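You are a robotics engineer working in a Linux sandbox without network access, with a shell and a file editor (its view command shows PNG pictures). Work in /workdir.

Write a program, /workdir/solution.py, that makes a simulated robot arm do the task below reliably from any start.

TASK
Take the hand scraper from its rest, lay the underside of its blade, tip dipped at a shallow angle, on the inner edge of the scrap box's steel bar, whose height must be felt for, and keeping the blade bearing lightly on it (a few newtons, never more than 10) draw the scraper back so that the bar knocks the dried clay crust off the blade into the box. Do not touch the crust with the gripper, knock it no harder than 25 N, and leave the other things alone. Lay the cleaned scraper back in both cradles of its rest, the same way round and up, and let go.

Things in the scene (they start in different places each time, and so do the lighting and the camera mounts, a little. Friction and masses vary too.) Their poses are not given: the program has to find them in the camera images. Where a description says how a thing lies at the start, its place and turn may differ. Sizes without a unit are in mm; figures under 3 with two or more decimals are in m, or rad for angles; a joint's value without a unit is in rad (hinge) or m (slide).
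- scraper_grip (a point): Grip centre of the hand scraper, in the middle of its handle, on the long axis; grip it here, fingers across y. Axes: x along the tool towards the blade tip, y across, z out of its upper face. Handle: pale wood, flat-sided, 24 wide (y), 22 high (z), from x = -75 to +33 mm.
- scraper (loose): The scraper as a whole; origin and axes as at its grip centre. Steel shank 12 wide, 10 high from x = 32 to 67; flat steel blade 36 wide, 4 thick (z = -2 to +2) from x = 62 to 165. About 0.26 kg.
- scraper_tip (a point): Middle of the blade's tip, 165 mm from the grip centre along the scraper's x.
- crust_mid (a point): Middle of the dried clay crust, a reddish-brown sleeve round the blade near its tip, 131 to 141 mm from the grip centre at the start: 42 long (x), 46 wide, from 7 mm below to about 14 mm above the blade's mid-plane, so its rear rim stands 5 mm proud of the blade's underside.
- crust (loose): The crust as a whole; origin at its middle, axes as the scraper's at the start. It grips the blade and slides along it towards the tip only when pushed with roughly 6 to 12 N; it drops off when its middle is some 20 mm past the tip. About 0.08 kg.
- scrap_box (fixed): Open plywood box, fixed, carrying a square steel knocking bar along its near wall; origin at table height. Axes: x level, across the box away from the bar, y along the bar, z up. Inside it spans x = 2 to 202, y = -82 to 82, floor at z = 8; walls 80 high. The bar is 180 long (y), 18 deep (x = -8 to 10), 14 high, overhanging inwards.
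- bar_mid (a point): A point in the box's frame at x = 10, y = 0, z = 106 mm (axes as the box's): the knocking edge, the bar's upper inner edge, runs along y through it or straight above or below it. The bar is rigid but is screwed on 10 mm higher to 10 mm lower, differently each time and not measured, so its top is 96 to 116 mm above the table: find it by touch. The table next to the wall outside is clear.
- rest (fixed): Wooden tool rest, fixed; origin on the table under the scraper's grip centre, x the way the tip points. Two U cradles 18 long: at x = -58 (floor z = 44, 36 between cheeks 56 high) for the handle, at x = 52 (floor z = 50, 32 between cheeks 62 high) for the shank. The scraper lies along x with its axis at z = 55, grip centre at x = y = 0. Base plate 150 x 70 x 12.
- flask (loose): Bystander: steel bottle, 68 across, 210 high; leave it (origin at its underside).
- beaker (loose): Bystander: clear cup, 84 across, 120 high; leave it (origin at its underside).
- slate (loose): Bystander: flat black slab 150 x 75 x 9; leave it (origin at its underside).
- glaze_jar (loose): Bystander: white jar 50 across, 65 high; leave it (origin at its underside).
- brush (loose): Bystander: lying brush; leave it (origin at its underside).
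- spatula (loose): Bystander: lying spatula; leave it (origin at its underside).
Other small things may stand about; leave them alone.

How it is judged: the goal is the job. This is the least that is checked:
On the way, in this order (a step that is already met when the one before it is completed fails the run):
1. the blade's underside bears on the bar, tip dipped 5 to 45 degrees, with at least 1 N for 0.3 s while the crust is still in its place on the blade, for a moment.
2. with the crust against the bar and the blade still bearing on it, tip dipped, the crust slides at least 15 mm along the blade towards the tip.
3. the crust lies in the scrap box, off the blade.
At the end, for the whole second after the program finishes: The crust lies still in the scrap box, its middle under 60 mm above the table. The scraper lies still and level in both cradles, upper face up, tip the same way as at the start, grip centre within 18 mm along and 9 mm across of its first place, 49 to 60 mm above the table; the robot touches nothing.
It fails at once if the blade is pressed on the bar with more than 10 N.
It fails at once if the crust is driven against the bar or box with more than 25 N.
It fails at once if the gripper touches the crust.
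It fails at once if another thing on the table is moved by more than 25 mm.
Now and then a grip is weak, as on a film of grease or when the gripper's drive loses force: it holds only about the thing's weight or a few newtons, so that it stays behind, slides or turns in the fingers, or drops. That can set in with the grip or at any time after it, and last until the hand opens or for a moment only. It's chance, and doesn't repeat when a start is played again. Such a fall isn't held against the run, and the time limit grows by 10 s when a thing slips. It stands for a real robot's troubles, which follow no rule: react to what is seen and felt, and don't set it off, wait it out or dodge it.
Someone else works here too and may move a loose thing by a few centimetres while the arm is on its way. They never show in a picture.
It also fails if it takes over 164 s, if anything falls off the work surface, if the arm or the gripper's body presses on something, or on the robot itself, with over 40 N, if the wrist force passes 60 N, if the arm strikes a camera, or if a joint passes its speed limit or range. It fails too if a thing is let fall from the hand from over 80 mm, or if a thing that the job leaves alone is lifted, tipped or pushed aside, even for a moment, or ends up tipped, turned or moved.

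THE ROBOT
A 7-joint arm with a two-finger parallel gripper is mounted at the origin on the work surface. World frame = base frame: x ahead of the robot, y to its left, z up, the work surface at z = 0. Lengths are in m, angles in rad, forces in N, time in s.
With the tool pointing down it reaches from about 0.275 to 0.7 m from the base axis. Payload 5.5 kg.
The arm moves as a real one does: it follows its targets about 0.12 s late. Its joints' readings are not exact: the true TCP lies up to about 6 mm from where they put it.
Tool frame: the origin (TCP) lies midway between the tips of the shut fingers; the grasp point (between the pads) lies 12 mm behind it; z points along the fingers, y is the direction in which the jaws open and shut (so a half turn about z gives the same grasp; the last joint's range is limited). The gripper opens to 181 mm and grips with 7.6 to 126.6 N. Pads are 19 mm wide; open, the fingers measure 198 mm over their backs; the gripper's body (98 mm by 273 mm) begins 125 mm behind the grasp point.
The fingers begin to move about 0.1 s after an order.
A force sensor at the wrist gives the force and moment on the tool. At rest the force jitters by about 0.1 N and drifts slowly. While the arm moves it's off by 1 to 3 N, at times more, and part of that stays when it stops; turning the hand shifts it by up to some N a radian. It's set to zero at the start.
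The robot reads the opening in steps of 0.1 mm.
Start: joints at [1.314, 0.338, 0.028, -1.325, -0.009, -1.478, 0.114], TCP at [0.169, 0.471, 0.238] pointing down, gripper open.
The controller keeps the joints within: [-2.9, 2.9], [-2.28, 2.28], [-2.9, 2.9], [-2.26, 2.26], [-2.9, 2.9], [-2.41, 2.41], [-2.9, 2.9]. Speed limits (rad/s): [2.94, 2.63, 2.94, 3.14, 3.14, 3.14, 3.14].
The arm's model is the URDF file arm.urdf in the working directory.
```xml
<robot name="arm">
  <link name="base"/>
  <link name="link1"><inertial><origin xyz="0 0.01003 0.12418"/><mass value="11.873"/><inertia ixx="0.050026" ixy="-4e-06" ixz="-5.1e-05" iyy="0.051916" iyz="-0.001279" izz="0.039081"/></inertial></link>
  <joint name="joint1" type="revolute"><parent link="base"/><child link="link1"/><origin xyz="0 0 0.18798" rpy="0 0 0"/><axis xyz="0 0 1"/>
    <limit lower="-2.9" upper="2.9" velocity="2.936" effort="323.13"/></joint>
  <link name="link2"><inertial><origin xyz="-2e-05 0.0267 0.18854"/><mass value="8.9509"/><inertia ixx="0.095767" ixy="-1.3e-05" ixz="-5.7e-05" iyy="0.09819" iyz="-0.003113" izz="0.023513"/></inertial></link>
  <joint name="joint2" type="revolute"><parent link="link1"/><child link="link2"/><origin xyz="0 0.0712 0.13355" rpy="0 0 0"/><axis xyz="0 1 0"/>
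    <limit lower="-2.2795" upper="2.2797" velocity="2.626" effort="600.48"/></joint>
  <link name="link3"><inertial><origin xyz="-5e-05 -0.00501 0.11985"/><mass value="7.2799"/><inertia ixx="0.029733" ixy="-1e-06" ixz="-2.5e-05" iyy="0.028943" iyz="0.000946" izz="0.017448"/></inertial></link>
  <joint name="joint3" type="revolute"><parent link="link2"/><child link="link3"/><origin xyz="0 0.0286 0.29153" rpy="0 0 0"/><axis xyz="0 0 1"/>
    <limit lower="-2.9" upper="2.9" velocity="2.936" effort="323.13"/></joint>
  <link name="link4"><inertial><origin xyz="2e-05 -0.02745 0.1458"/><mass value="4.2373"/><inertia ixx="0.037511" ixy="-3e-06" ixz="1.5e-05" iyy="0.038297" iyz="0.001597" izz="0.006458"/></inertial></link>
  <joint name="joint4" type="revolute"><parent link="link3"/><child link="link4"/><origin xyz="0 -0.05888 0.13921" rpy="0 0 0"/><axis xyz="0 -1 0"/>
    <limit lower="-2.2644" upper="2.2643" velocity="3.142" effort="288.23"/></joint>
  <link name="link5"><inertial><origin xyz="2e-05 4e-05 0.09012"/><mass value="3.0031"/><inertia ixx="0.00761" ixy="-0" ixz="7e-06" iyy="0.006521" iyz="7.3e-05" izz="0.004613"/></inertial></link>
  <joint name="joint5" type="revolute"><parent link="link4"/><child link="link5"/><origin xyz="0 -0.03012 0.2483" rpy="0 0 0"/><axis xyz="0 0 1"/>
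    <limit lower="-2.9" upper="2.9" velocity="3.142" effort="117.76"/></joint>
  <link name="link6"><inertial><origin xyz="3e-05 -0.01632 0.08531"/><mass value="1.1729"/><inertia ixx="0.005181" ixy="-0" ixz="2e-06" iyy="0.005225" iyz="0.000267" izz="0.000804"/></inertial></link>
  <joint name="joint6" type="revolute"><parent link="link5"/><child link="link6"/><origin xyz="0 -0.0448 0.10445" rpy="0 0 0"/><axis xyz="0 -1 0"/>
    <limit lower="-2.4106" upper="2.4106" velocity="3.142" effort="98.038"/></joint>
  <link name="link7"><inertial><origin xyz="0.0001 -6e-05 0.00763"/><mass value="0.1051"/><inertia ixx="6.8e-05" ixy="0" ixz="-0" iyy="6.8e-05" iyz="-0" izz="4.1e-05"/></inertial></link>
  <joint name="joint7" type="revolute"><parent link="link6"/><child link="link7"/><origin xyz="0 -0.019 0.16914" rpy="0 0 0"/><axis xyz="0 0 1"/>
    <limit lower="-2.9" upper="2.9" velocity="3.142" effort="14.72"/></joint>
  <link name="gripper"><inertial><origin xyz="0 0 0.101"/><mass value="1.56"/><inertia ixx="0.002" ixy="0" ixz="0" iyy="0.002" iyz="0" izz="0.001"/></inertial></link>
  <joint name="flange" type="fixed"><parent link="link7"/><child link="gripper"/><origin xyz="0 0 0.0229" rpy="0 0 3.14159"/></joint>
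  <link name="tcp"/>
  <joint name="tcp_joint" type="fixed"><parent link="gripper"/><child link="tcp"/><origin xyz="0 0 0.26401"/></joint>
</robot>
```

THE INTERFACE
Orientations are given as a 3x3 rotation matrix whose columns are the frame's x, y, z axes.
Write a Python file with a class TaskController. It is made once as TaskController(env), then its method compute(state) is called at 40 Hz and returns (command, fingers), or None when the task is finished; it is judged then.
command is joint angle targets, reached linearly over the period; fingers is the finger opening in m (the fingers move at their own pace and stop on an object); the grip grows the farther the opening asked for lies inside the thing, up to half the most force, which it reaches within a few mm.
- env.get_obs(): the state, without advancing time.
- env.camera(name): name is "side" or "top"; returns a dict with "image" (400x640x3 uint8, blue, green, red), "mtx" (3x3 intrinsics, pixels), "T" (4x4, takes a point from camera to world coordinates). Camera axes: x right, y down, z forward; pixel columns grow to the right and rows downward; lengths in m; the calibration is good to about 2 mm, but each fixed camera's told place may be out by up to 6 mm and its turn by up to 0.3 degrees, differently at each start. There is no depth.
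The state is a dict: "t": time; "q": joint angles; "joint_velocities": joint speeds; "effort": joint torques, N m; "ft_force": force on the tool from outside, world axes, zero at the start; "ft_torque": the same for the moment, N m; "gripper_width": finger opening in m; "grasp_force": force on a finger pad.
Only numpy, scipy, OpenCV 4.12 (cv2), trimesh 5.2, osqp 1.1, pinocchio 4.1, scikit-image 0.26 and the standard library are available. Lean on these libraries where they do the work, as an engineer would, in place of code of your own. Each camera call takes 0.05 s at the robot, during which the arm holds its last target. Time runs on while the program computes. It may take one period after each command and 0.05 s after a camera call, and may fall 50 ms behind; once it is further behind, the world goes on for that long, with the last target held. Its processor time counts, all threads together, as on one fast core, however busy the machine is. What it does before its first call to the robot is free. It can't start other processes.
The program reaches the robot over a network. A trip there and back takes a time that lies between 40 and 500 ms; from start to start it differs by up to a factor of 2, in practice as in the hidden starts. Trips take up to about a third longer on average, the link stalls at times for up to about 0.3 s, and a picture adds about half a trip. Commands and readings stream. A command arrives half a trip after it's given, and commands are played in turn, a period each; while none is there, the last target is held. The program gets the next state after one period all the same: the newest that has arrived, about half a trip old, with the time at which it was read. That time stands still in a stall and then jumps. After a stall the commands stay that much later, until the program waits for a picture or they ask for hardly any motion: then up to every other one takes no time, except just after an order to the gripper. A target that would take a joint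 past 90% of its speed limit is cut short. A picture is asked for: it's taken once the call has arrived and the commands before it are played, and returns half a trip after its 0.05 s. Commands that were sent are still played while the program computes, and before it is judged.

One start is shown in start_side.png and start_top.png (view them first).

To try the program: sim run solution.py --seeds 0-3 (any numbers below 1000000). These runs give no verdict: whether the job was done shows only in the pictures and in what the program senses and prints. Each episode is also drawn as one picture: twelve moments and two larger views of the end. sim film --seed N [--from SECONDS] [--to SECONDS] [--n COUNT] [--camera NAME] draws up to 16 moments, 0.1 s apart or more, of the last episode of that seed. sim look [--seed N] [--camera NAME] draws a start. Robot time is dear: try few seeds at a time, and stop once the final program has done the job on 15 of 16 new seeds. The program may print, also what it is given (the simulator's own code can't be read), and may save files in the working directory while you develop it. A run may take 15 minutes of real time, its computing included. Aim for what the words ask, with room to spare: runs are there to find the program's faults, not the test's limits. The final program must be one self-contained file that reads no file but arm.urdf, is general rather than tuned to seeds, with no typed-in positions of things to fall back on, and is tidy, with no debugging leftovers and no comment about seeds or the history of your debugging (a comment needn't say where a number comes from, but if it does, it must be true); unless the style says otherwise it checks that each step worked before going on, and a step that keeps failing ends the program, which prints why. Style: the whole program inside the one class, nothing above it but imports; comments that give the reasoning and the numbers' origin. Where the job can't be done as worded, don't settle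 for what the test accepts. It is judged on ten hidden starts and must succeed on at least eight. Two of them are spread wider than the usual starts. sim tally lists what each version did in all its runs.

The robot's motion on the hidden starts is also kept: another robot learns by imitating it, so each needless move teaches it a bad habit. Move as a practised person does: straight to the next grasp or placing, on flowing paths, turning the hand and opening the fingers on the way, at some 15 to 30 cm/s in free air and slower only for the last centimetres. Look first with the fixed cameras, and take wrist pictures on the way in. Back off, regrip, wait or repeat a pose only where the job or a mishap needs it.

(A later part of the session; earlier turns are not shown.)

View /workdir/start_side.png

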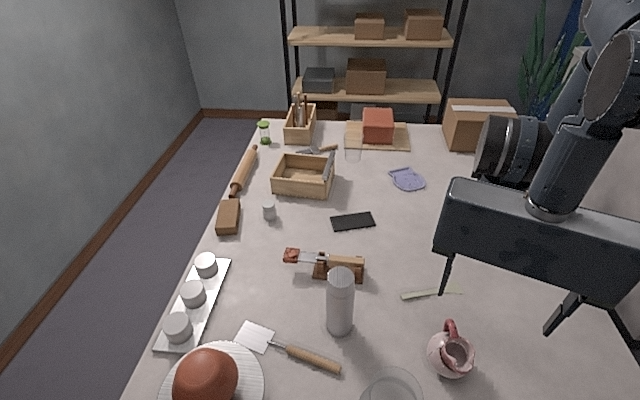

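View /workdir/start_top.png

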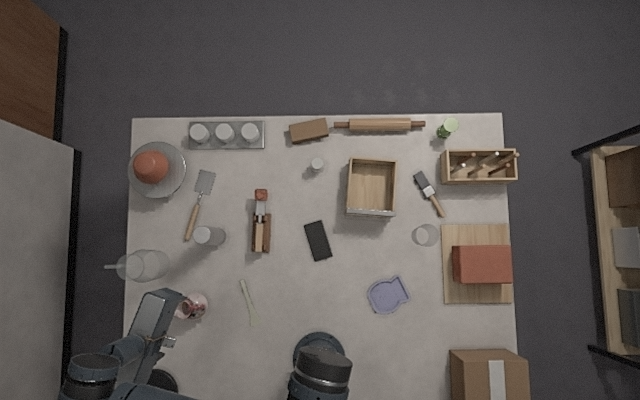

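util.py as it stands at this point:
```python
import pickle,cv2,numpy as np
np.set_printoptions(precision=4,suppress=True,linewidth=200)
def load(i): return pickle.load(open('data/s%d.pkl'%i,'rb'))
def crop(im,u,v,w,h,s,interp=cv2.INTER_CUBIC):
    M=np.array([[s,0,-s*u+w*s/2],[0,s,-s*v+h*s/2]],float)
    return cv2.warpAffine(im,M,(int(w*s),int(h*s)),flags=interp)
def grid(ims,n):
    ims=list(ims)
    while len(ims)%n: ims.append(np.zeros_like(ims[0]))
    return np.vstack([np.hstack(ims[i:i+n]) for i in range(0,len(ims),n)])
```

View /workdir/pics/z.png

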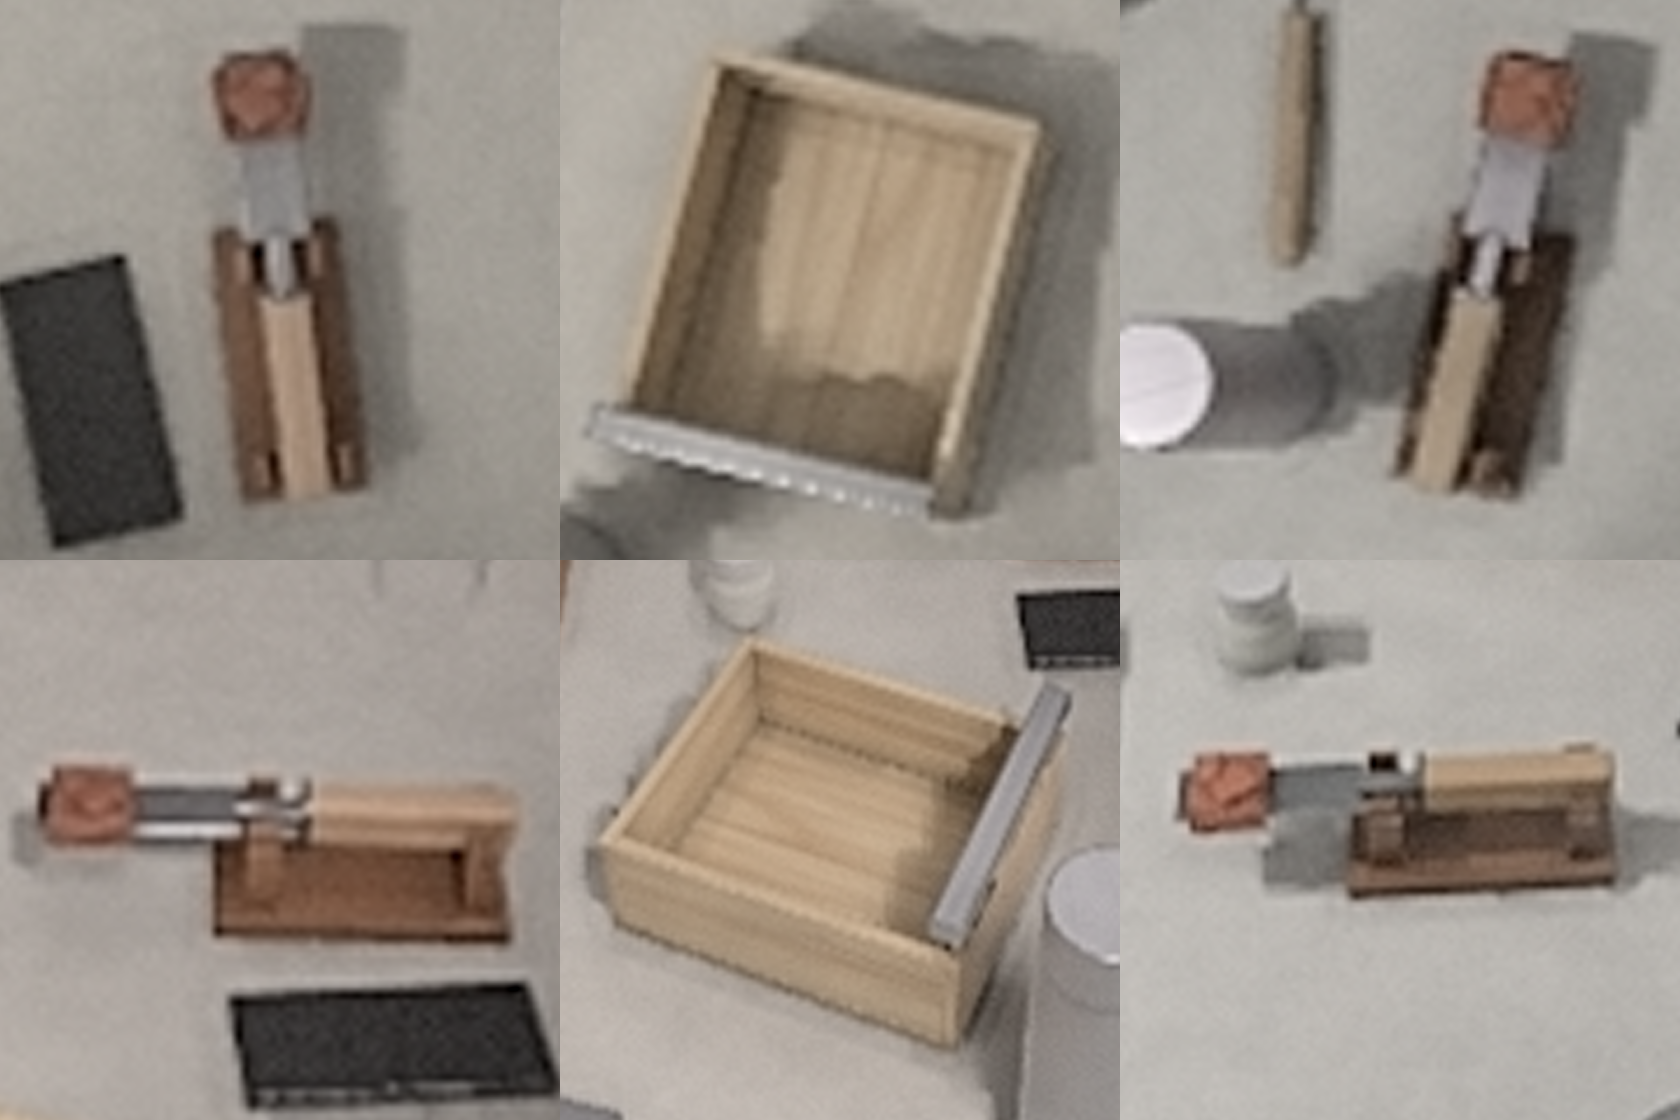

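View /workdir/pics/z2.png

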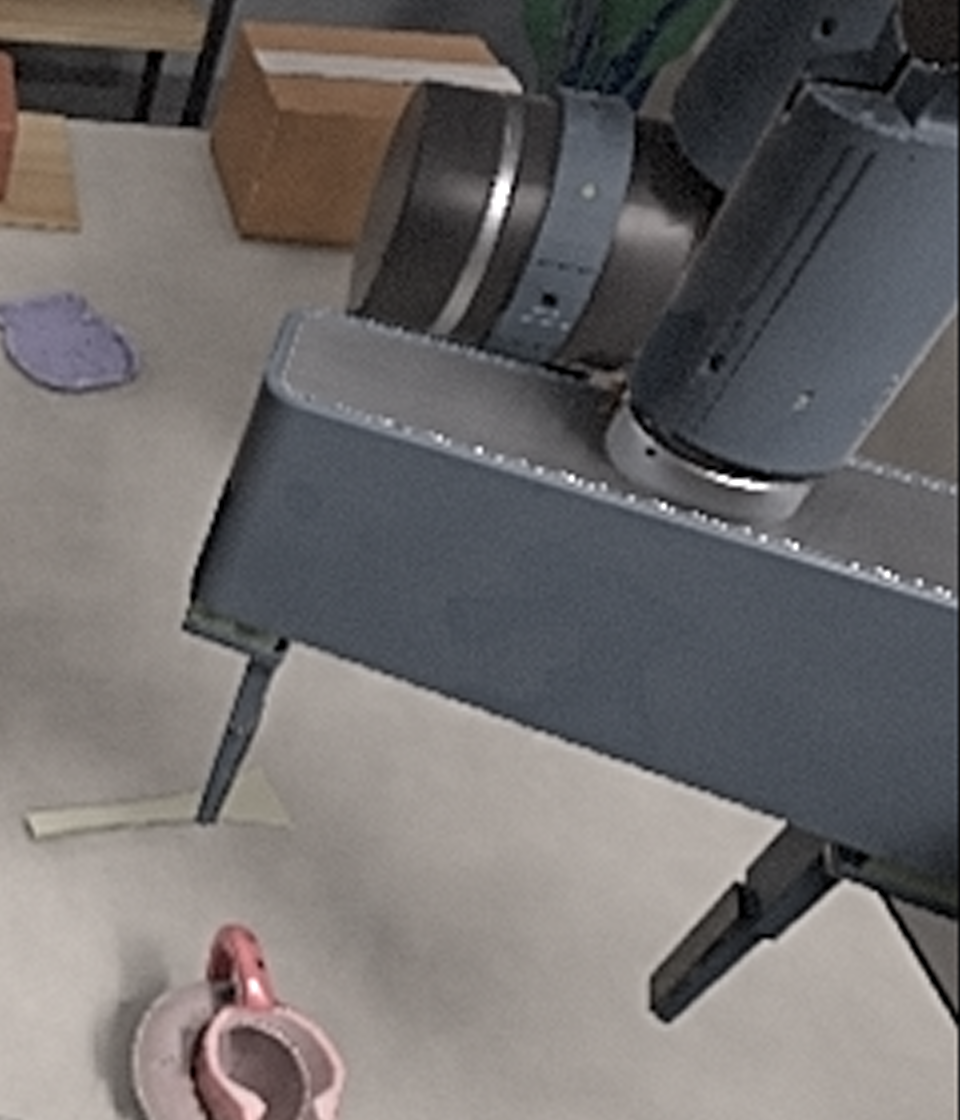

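```bash
cd /workdir; cat > vis.py <<'E'
import numpy as np, cv2, time
from scipy.optimize import least_squares, approx_fprime
from scipy.spatial.transform import Rotation as Rot
from util import *
def sym(name,layer,x0,x1,y0,y1,z0,z1): return [(name,layer,x0,x1,y0,y1,z0,z1),(name,layer,x0,x1,-y1,-y0,z0,z1)]
REST=[('dark',0,-75,75,-35,35,0,12),('dark',1,-67,-49,-24,24,12,44),('dark',1,43,61,-22,22,12,50)]+sym('cheek',2,-67,-49,18,24,44,56)+sym('cheek',2,43,61,16,22,50,62)
def scraper(c,dz=0): return [(n,l,a,b,c_,d,e+dz,f+dz) for n,l,a,b,c_,d,e,f in [('pale',3,-75,33,-12,12,-11,11),('shank',3,33,67,-6,6,-5,5),('steel',2.5,62,165,-18,18,-2,2),('clay',4,c-21,c+21,-22,22,-5,11)]]
BOX=[('ply',0,2,202,-82,82,0,8),('ply',1,202,210,-90,90,0,80),('ply',1,-6,2,-90,90,0,80)]+sym('ply',1,-6,210,82,90,0,80)+[('steel',2,-8,10,-90,90,92,106)]
CORN=np.array([[i,j,k] for i in (0,1) for j in (0,1) for k in (0,1)])
FACES=np.array([[0,1,3,2],[4,6,7,5],[0,4,5,1],[2,3,7,6],[0,2,6,4],[1,5,7,3]])
def project(cam,P):
    c=(P-cam['T'][:3,3])@cam['T'][:3,:3]
    return (c/c[...,2:])@cam['mtx'][:2].T
def pose(x,y,a,z=0):
    T=np.eye(4);T[:3,:3]=Rot.from_euler('z',a).as_matrix();T[:3,3]=x,y,z;return T
def features(im):
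    l=np.log(cv2.GaussianBlur(im.astype(np.float32),(0,0),.6)+10)
    return np.dstack([l[...,2]-l[...,0],2*(l[...,2]-l[...,1]),.4*l[...,1]])
def corners(parts,T):
    b=np.array([p[2:] for p in parts],float).reshape(-1,3,2)/1000
    return b[:,np.arange(3),CORN]@T[:3,:3].T+T[:3,3],b
def labels(cam,parts,T,roi,S=4):
    P,b=corners(parts,T)
    eye=(cam['T'][:3,3]-T[:3,3])@T[:3,:3]
    seen=np.stack([eye<b[...,0],eye>b[...,1]],-1).reshape(-1,6)
    uv=np.round(((project(cam,P)-roi[:2]+.5)*S-.5)*16).astype(np.int32)
    L=np.zeros((roi[3]*S,roi[2]*S),np.uint8)
    for i in np.lexsort((-np.linalg.norm(b.mean(2)-eye,axis=1),[p[1] for p in parts])):
        for f in np.flatnonzero(seen[i]): cv2.fillConvexPoly(L,uv[i,FACES[f]],int(1+6*i+f),shift=4)
    return L
def fit(cam,model,p0,S=4):
    parts,T=model(p0)
    uv=project(cam,corners(parts,T)[0]).reshape(-1,2)
    lo=np.floor(uv.min(0)-6).astype(int);hi=np.ceil(uv.max(0)+7).astype(int)
    roi=np.r_[lo,hi-lo]
    F=cam['F'][lo[1]:hi[1],lo[0]:hi[0]]
    up=cv2.resize(F,None,fx=S,fy=S).reshape(-1,3)
    m=cv2.dilate(cv2.resize(labels(cam,parts,T,roi),tuple(roi[2:]),interpolation=cv2.INTER_NEAREST),np.ones((9,9)))>0
    mu=cv2.resize(m.astype(np.uint8),None,fx=S,fy=S,interpolation=cv2.INTER_NEAREST).ravel()>0
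    sel=np.flatnonzero(mu)[::3]; up=up[sel]
    def res(p):
        L=labels(cam,*model(p),roi); l=L.ravel()[sel]
        n=np.bincount(l,minlength=256)+1e-6
        col=np.stack([np.bincount(l,up[:,c],256)/n for c in range(3)],1).astype(np.float32)
        syn=cv2.GaussianBlur(cv2.resize(np.take(col,L,axis=0),tuple(roi[2:]),interpolation=cv2.INTER_AREA),(0,0),.7)
        res.syn=syn;res.col=col
        return (syn-F)[m].ravel().astype(float)
    def jac(p): return np.stack([(res(p+d)-res(p-d))/2 for d in np.eye(len(p))],1)
    r=least_squares(lambda d:res(p0+d),0*p0,lambda d:jac(p0+d),loss='soft_l1',f_scale=.05,x_scale=10,max_nfev=12,ftol=2e-3)
    res(p0+r.x)
    return p0+r.x,1-np.sum(r.fun**2)/np.sum((F[m]-F[m].mean(0))**2),res.col
COL={'table':(0,0,0),'dark':(.55,.6,-.25),'cheek':(.5,.5,-.15),'pale':(.4,.33,0),'shank':(0,0,0),'steel':(-.05,0,-.03),'clay':(.65,.95,-.2),'ply':(.42,.25,-.1)}
def search(cam,parts,z,res=.005):
    xs=np.arange(0.0,0.9,res);ys=np.arange(-.75,.75,res)
    G=np.stack(np.meshgrid(xs,ys,[z],indexing='ij'),-1)[:,:,0]
    uv=project(cam,G).astype(np.float32)
    R=cv2.remap(cam['F'],uv,None,cv2.INTER_LINEAR); R=R-np.median(R,axis=(0,1))
    R=np.ascontiguousarray(R[...,:2])
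    b=np.array([p[2:6] for p in parts])/1000
    mid=np.array([(b[:,0].min()+b[:,1].max())/2,0]); n=int((np.ptp(b[:,:2])/2+.05)/res)
    best=(-1e9,)
    g=np.stack(np.meshgrid(*[np.arange(-n,n+1)*res]*2,indexing='ij'),-1)
    for a in np.radians(np.arange(-90,91,6)):
        Rz=pose(0,0,a)[:2,:2]; l=g@Rz+mid
        t=np.zeros((2*n+1,2*n+1,2),np.float32);M=np.zeros(t.shape[:2],np.uint8)
        for p,(x0,x1,y0,y1) in sorted(zip(parts,b),key=lambda e:e[0][1]):
            i=(l[...,0]>x0)&(l[...,0]<x1)&(l[...,1]>y0)&(l[...,1]<y1);t[i]=COL[p[0]][:2];M[i]=1
        M=cv2.dilate(M,np.ones((9,9)))
        t=cv2.GaussianBlur(t,(0,0),.8)
        num=cv2.matchTemplate(R,t,cv2.TM_CCORR); den=cv2.matchTemplate((R**2).sum(2),M.astype(np.float32),cv2.TM_CCORR)
        s=2*num/(den+(t**2).sum())
        _,v,_,(j,i)=cv2.minMaxLoc(s)
        if v>best[0]: best=(v,*(G[i+n,j+n,:2]-Rz@mid),a)
    return best
def draw(cam,parts,T,S=5,w=100):
    c=project(cam,corners(parts,T)[0].reshape(-1,3)); c=(c.min(0)+c.max(0))/2
    lo=np.round(c-w/2).astype(int)
    im=cv2.resize(cam['image'][lo[1]:lo[1]+w,lo[0]:lo[0]+w],None,fx=S,fy=S,interpolation=cv2.INTER_CUBIC)
    L=labels(cam,parts,T,np.r_[lo,w,w],S)
    e=(L!=np.roll(L,1,0))|(L!=np.roll(L,1,1)); im[e]=(0,255,0); return im
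if __name__=='__main__':
    cv2.setNumThreads(1)
    ims=[];out=[]
    for s in range(16):
        d=load(s)
        for n in('top','side'): d[n]['F']=features(d[n]['image'])
        t=time.process_time()
        r=search(d['top'],REST+scraper(136,55),.04); b=search(d['top'],BOX,.08)
        t1=time.process_time()
        mr=lambda p:(REST+scraper(p[3],55),pose(p[0]/1e3,p[1]/1e3,p[2]/100))
        mb=lambda p:(BOX[:-1]+[('steel',2,-8,10,-90,90,p[3]-14,p[3])],pose(p[0]/1e3,p[1]/1e3,p[2]/100))
        pr,qr,cr=fit(d['top'],mr,np.array([r[1]*1e3,r[2]*1e3,r[3]*100,136]))
        pb,qb,cb=fit(d['top'],mb,np.array([b[1]*1e3,b[2]*1e3,b[3]*100,106]))
        t2=time.process_time()
        pr2,qr2,_=fit(d['side'],mr,pr); pb2,qb2,_=fit(d['side'],mb,pb)
        print(s,'%.2f %.2f'%(r[0],b[0]),pr.round(1),(pr2-pr).round(1),'%.2f %.2f|'%(qr,qr2),pb.round(1),(pb2-pb).round(1),'%.2f %.2f'%(qb,qb2),'t %.2f %.2f'%(t1-t,t2-t1))
        out.append((pr,pb,pr2,pb2))
        ims+=[draw(d['top'],*mr(pr)),draw(d['side'],*mr(pr2)),draw(d['top'],*mb(pb)),draw(d['side'],*mb(pb2))]
    cv2.imwrite('pics/f.png',grid(ims[:16],4));cv2.imwrite('pics/f2.png',grid(ims[16:32],4))
    np.save('data/fits.npy',out)
E
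python vis.py
```

View /workdir/pics/f.png

```text
0 0.88 0.87 [461.5 -93.2  11.  138.6] [-5.4  4.   3.6 -1.3] 0.87 0.93| [499.8 271.2 -25.6 144.7] [ -6.9   9.2   1.6 -24.8] 0.75 0.78 t 0.38 0.41
1 0.90 0.89 [462.6 314.4  -4.9 133.4] [  5.9 -10.    2.1  -3.2] 0.89 0.69| [ 584.7 -265.6   22.5  115.2] [  4.6  -9.7  -0.5 -22.9] 0.80 0.81 t 0.49 0.17
2 0.91 0.90 [ 454.2 -296.4  -22.4  135.3] [ 1.4 10.3  3.  -0.3] 0.90 0.92| [530.6 277.2 -20.8 137.8] [  2.3  13.6   0.1 -30.3] 0.74 0.93 t 0.57 0.19
3 0.84 0.90 [499.9 174.1 -17.  138.5] [-2.6  9.7 -2.1  3.4] 0.84 0.76| [ 554.5 -256.5    3.2   98.5] [-1.4 -2.8 -1.1  2.1] 0.75 0.79 t 0.52 0.22
4 0.85 0.85 [ 546.7 -130.6  -16.1  140.1] [ 6.   7.1  1.5 -3.1] 0.86 0.92| [545.9 160.4 -21.3 116.5] [ 1.   8.   1.3 -5.7] 0.73 0.84 t 0.55 0.20
5 0.83 0.92 [454.9 322.6 -24.2 138.4] [-2.8  5.   0.1  2. ] 0.85 0.69| [ 587.3 -239.7  -10.8  105.2] [-0.1  1.8 -0.   9.9] 0.81 0.82 t 0.59 0.24
6 0.81 0.87 [ 505.6 -129.4   -8.1  140.4] [ 1.9  4.3  1.1 -2.4] 0.90 0.91| [432.9 232.1  -5.9  98.4] [  5.5   9.2  -1.7 -54.7] 0.90 0.75 t 0.61 0.21
7 0.85 0.93 [579.3 115.4  16.4 136. ] [ 4.1  3.8  2.  -0.2] 0.86 0.90| [ 472.2 -261.1  -14.3  206. ] [  7.7  -3.6   1.7 -10.2] 0.81 0.61 t 0.53 0.40
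8 0.85 0.87 [ 454.3 -229.7   -6.1  139.2] [-3.7 -7.1  1.1 -0.3] 0.85 0.92| [550.3 265.   14.1  60.7] [ -7.5 -16.1   0.7  36.1] 0.77 0.82 t 0.54 0.26
9 0.84 0.86 [513.1 243.1  20.4 140.8] [-6.   9.8  2.7 -1.9] 0.87 0.70| [ 438.2 -245.9   13.2  144.3] [-0.3  9.6  1.9 71.3] 0.69 0.73 t 0.53 0.22
10 0.82 0.84 [ 480.9 -133.    16.8  139.5] [ 0.  10.1  3.1 -1. ] 0.90 0.92| [593.1 105.1 -18.6 100.4] [-1.5 13.5 -0.8 11.8] 0.78 0.70 t 0.57 0.22
11 0.91 0.87 [422.1 -56.1 -17.9 132.1] [12.7 -2.3  1.6  0.1] 0.85 0.93| [577.7 100.4 -23.8  12.7] [ 17.4 -14.9   1.7 -25.9] 0.78 0.77 t 0.54 0.36
12 0.91 0.91 [485.1 165.1 -19.8 135. ] [-1.3 -4.1  1.7  0.8] 0.88 0.89| [578.4 -93.2 -17.3 180.6] [  8.  -13.7   1.6 -61.4] 0.79 0.82 t 0.53 0.45
13 0.73 0.90 [547.3 168.1 -24.9 139.5] [-8.9 -1.9  1.5 -2. ] 0.87 0.94| [ 547.  -260.9  -12.   122.6] [-7.7  0.7  0.2 -5.7] 0.87 0.81 t 0.53 0.28
14 0.89 0.86 [457.3 130.9  11.3 135.6] [ 6.4 -2.2 -0.6 -1.4] 0.87 0.85| [ 600.  -115.3   18.2  210.3] [ 17.7 -12.    4.4  37.6] 0.77 0.72 t 0.56 0.35
15 0.74 0.85 [ 499.8 -132.2   -7.2  131.1] [-3.   1.3  1.  -0.5] 0.88 0.90| [549.6 152.9 -22.7 115.5] [-3.5  0.  -0.3  8. ] 0.78 0.88 t 0.53 0.21
```

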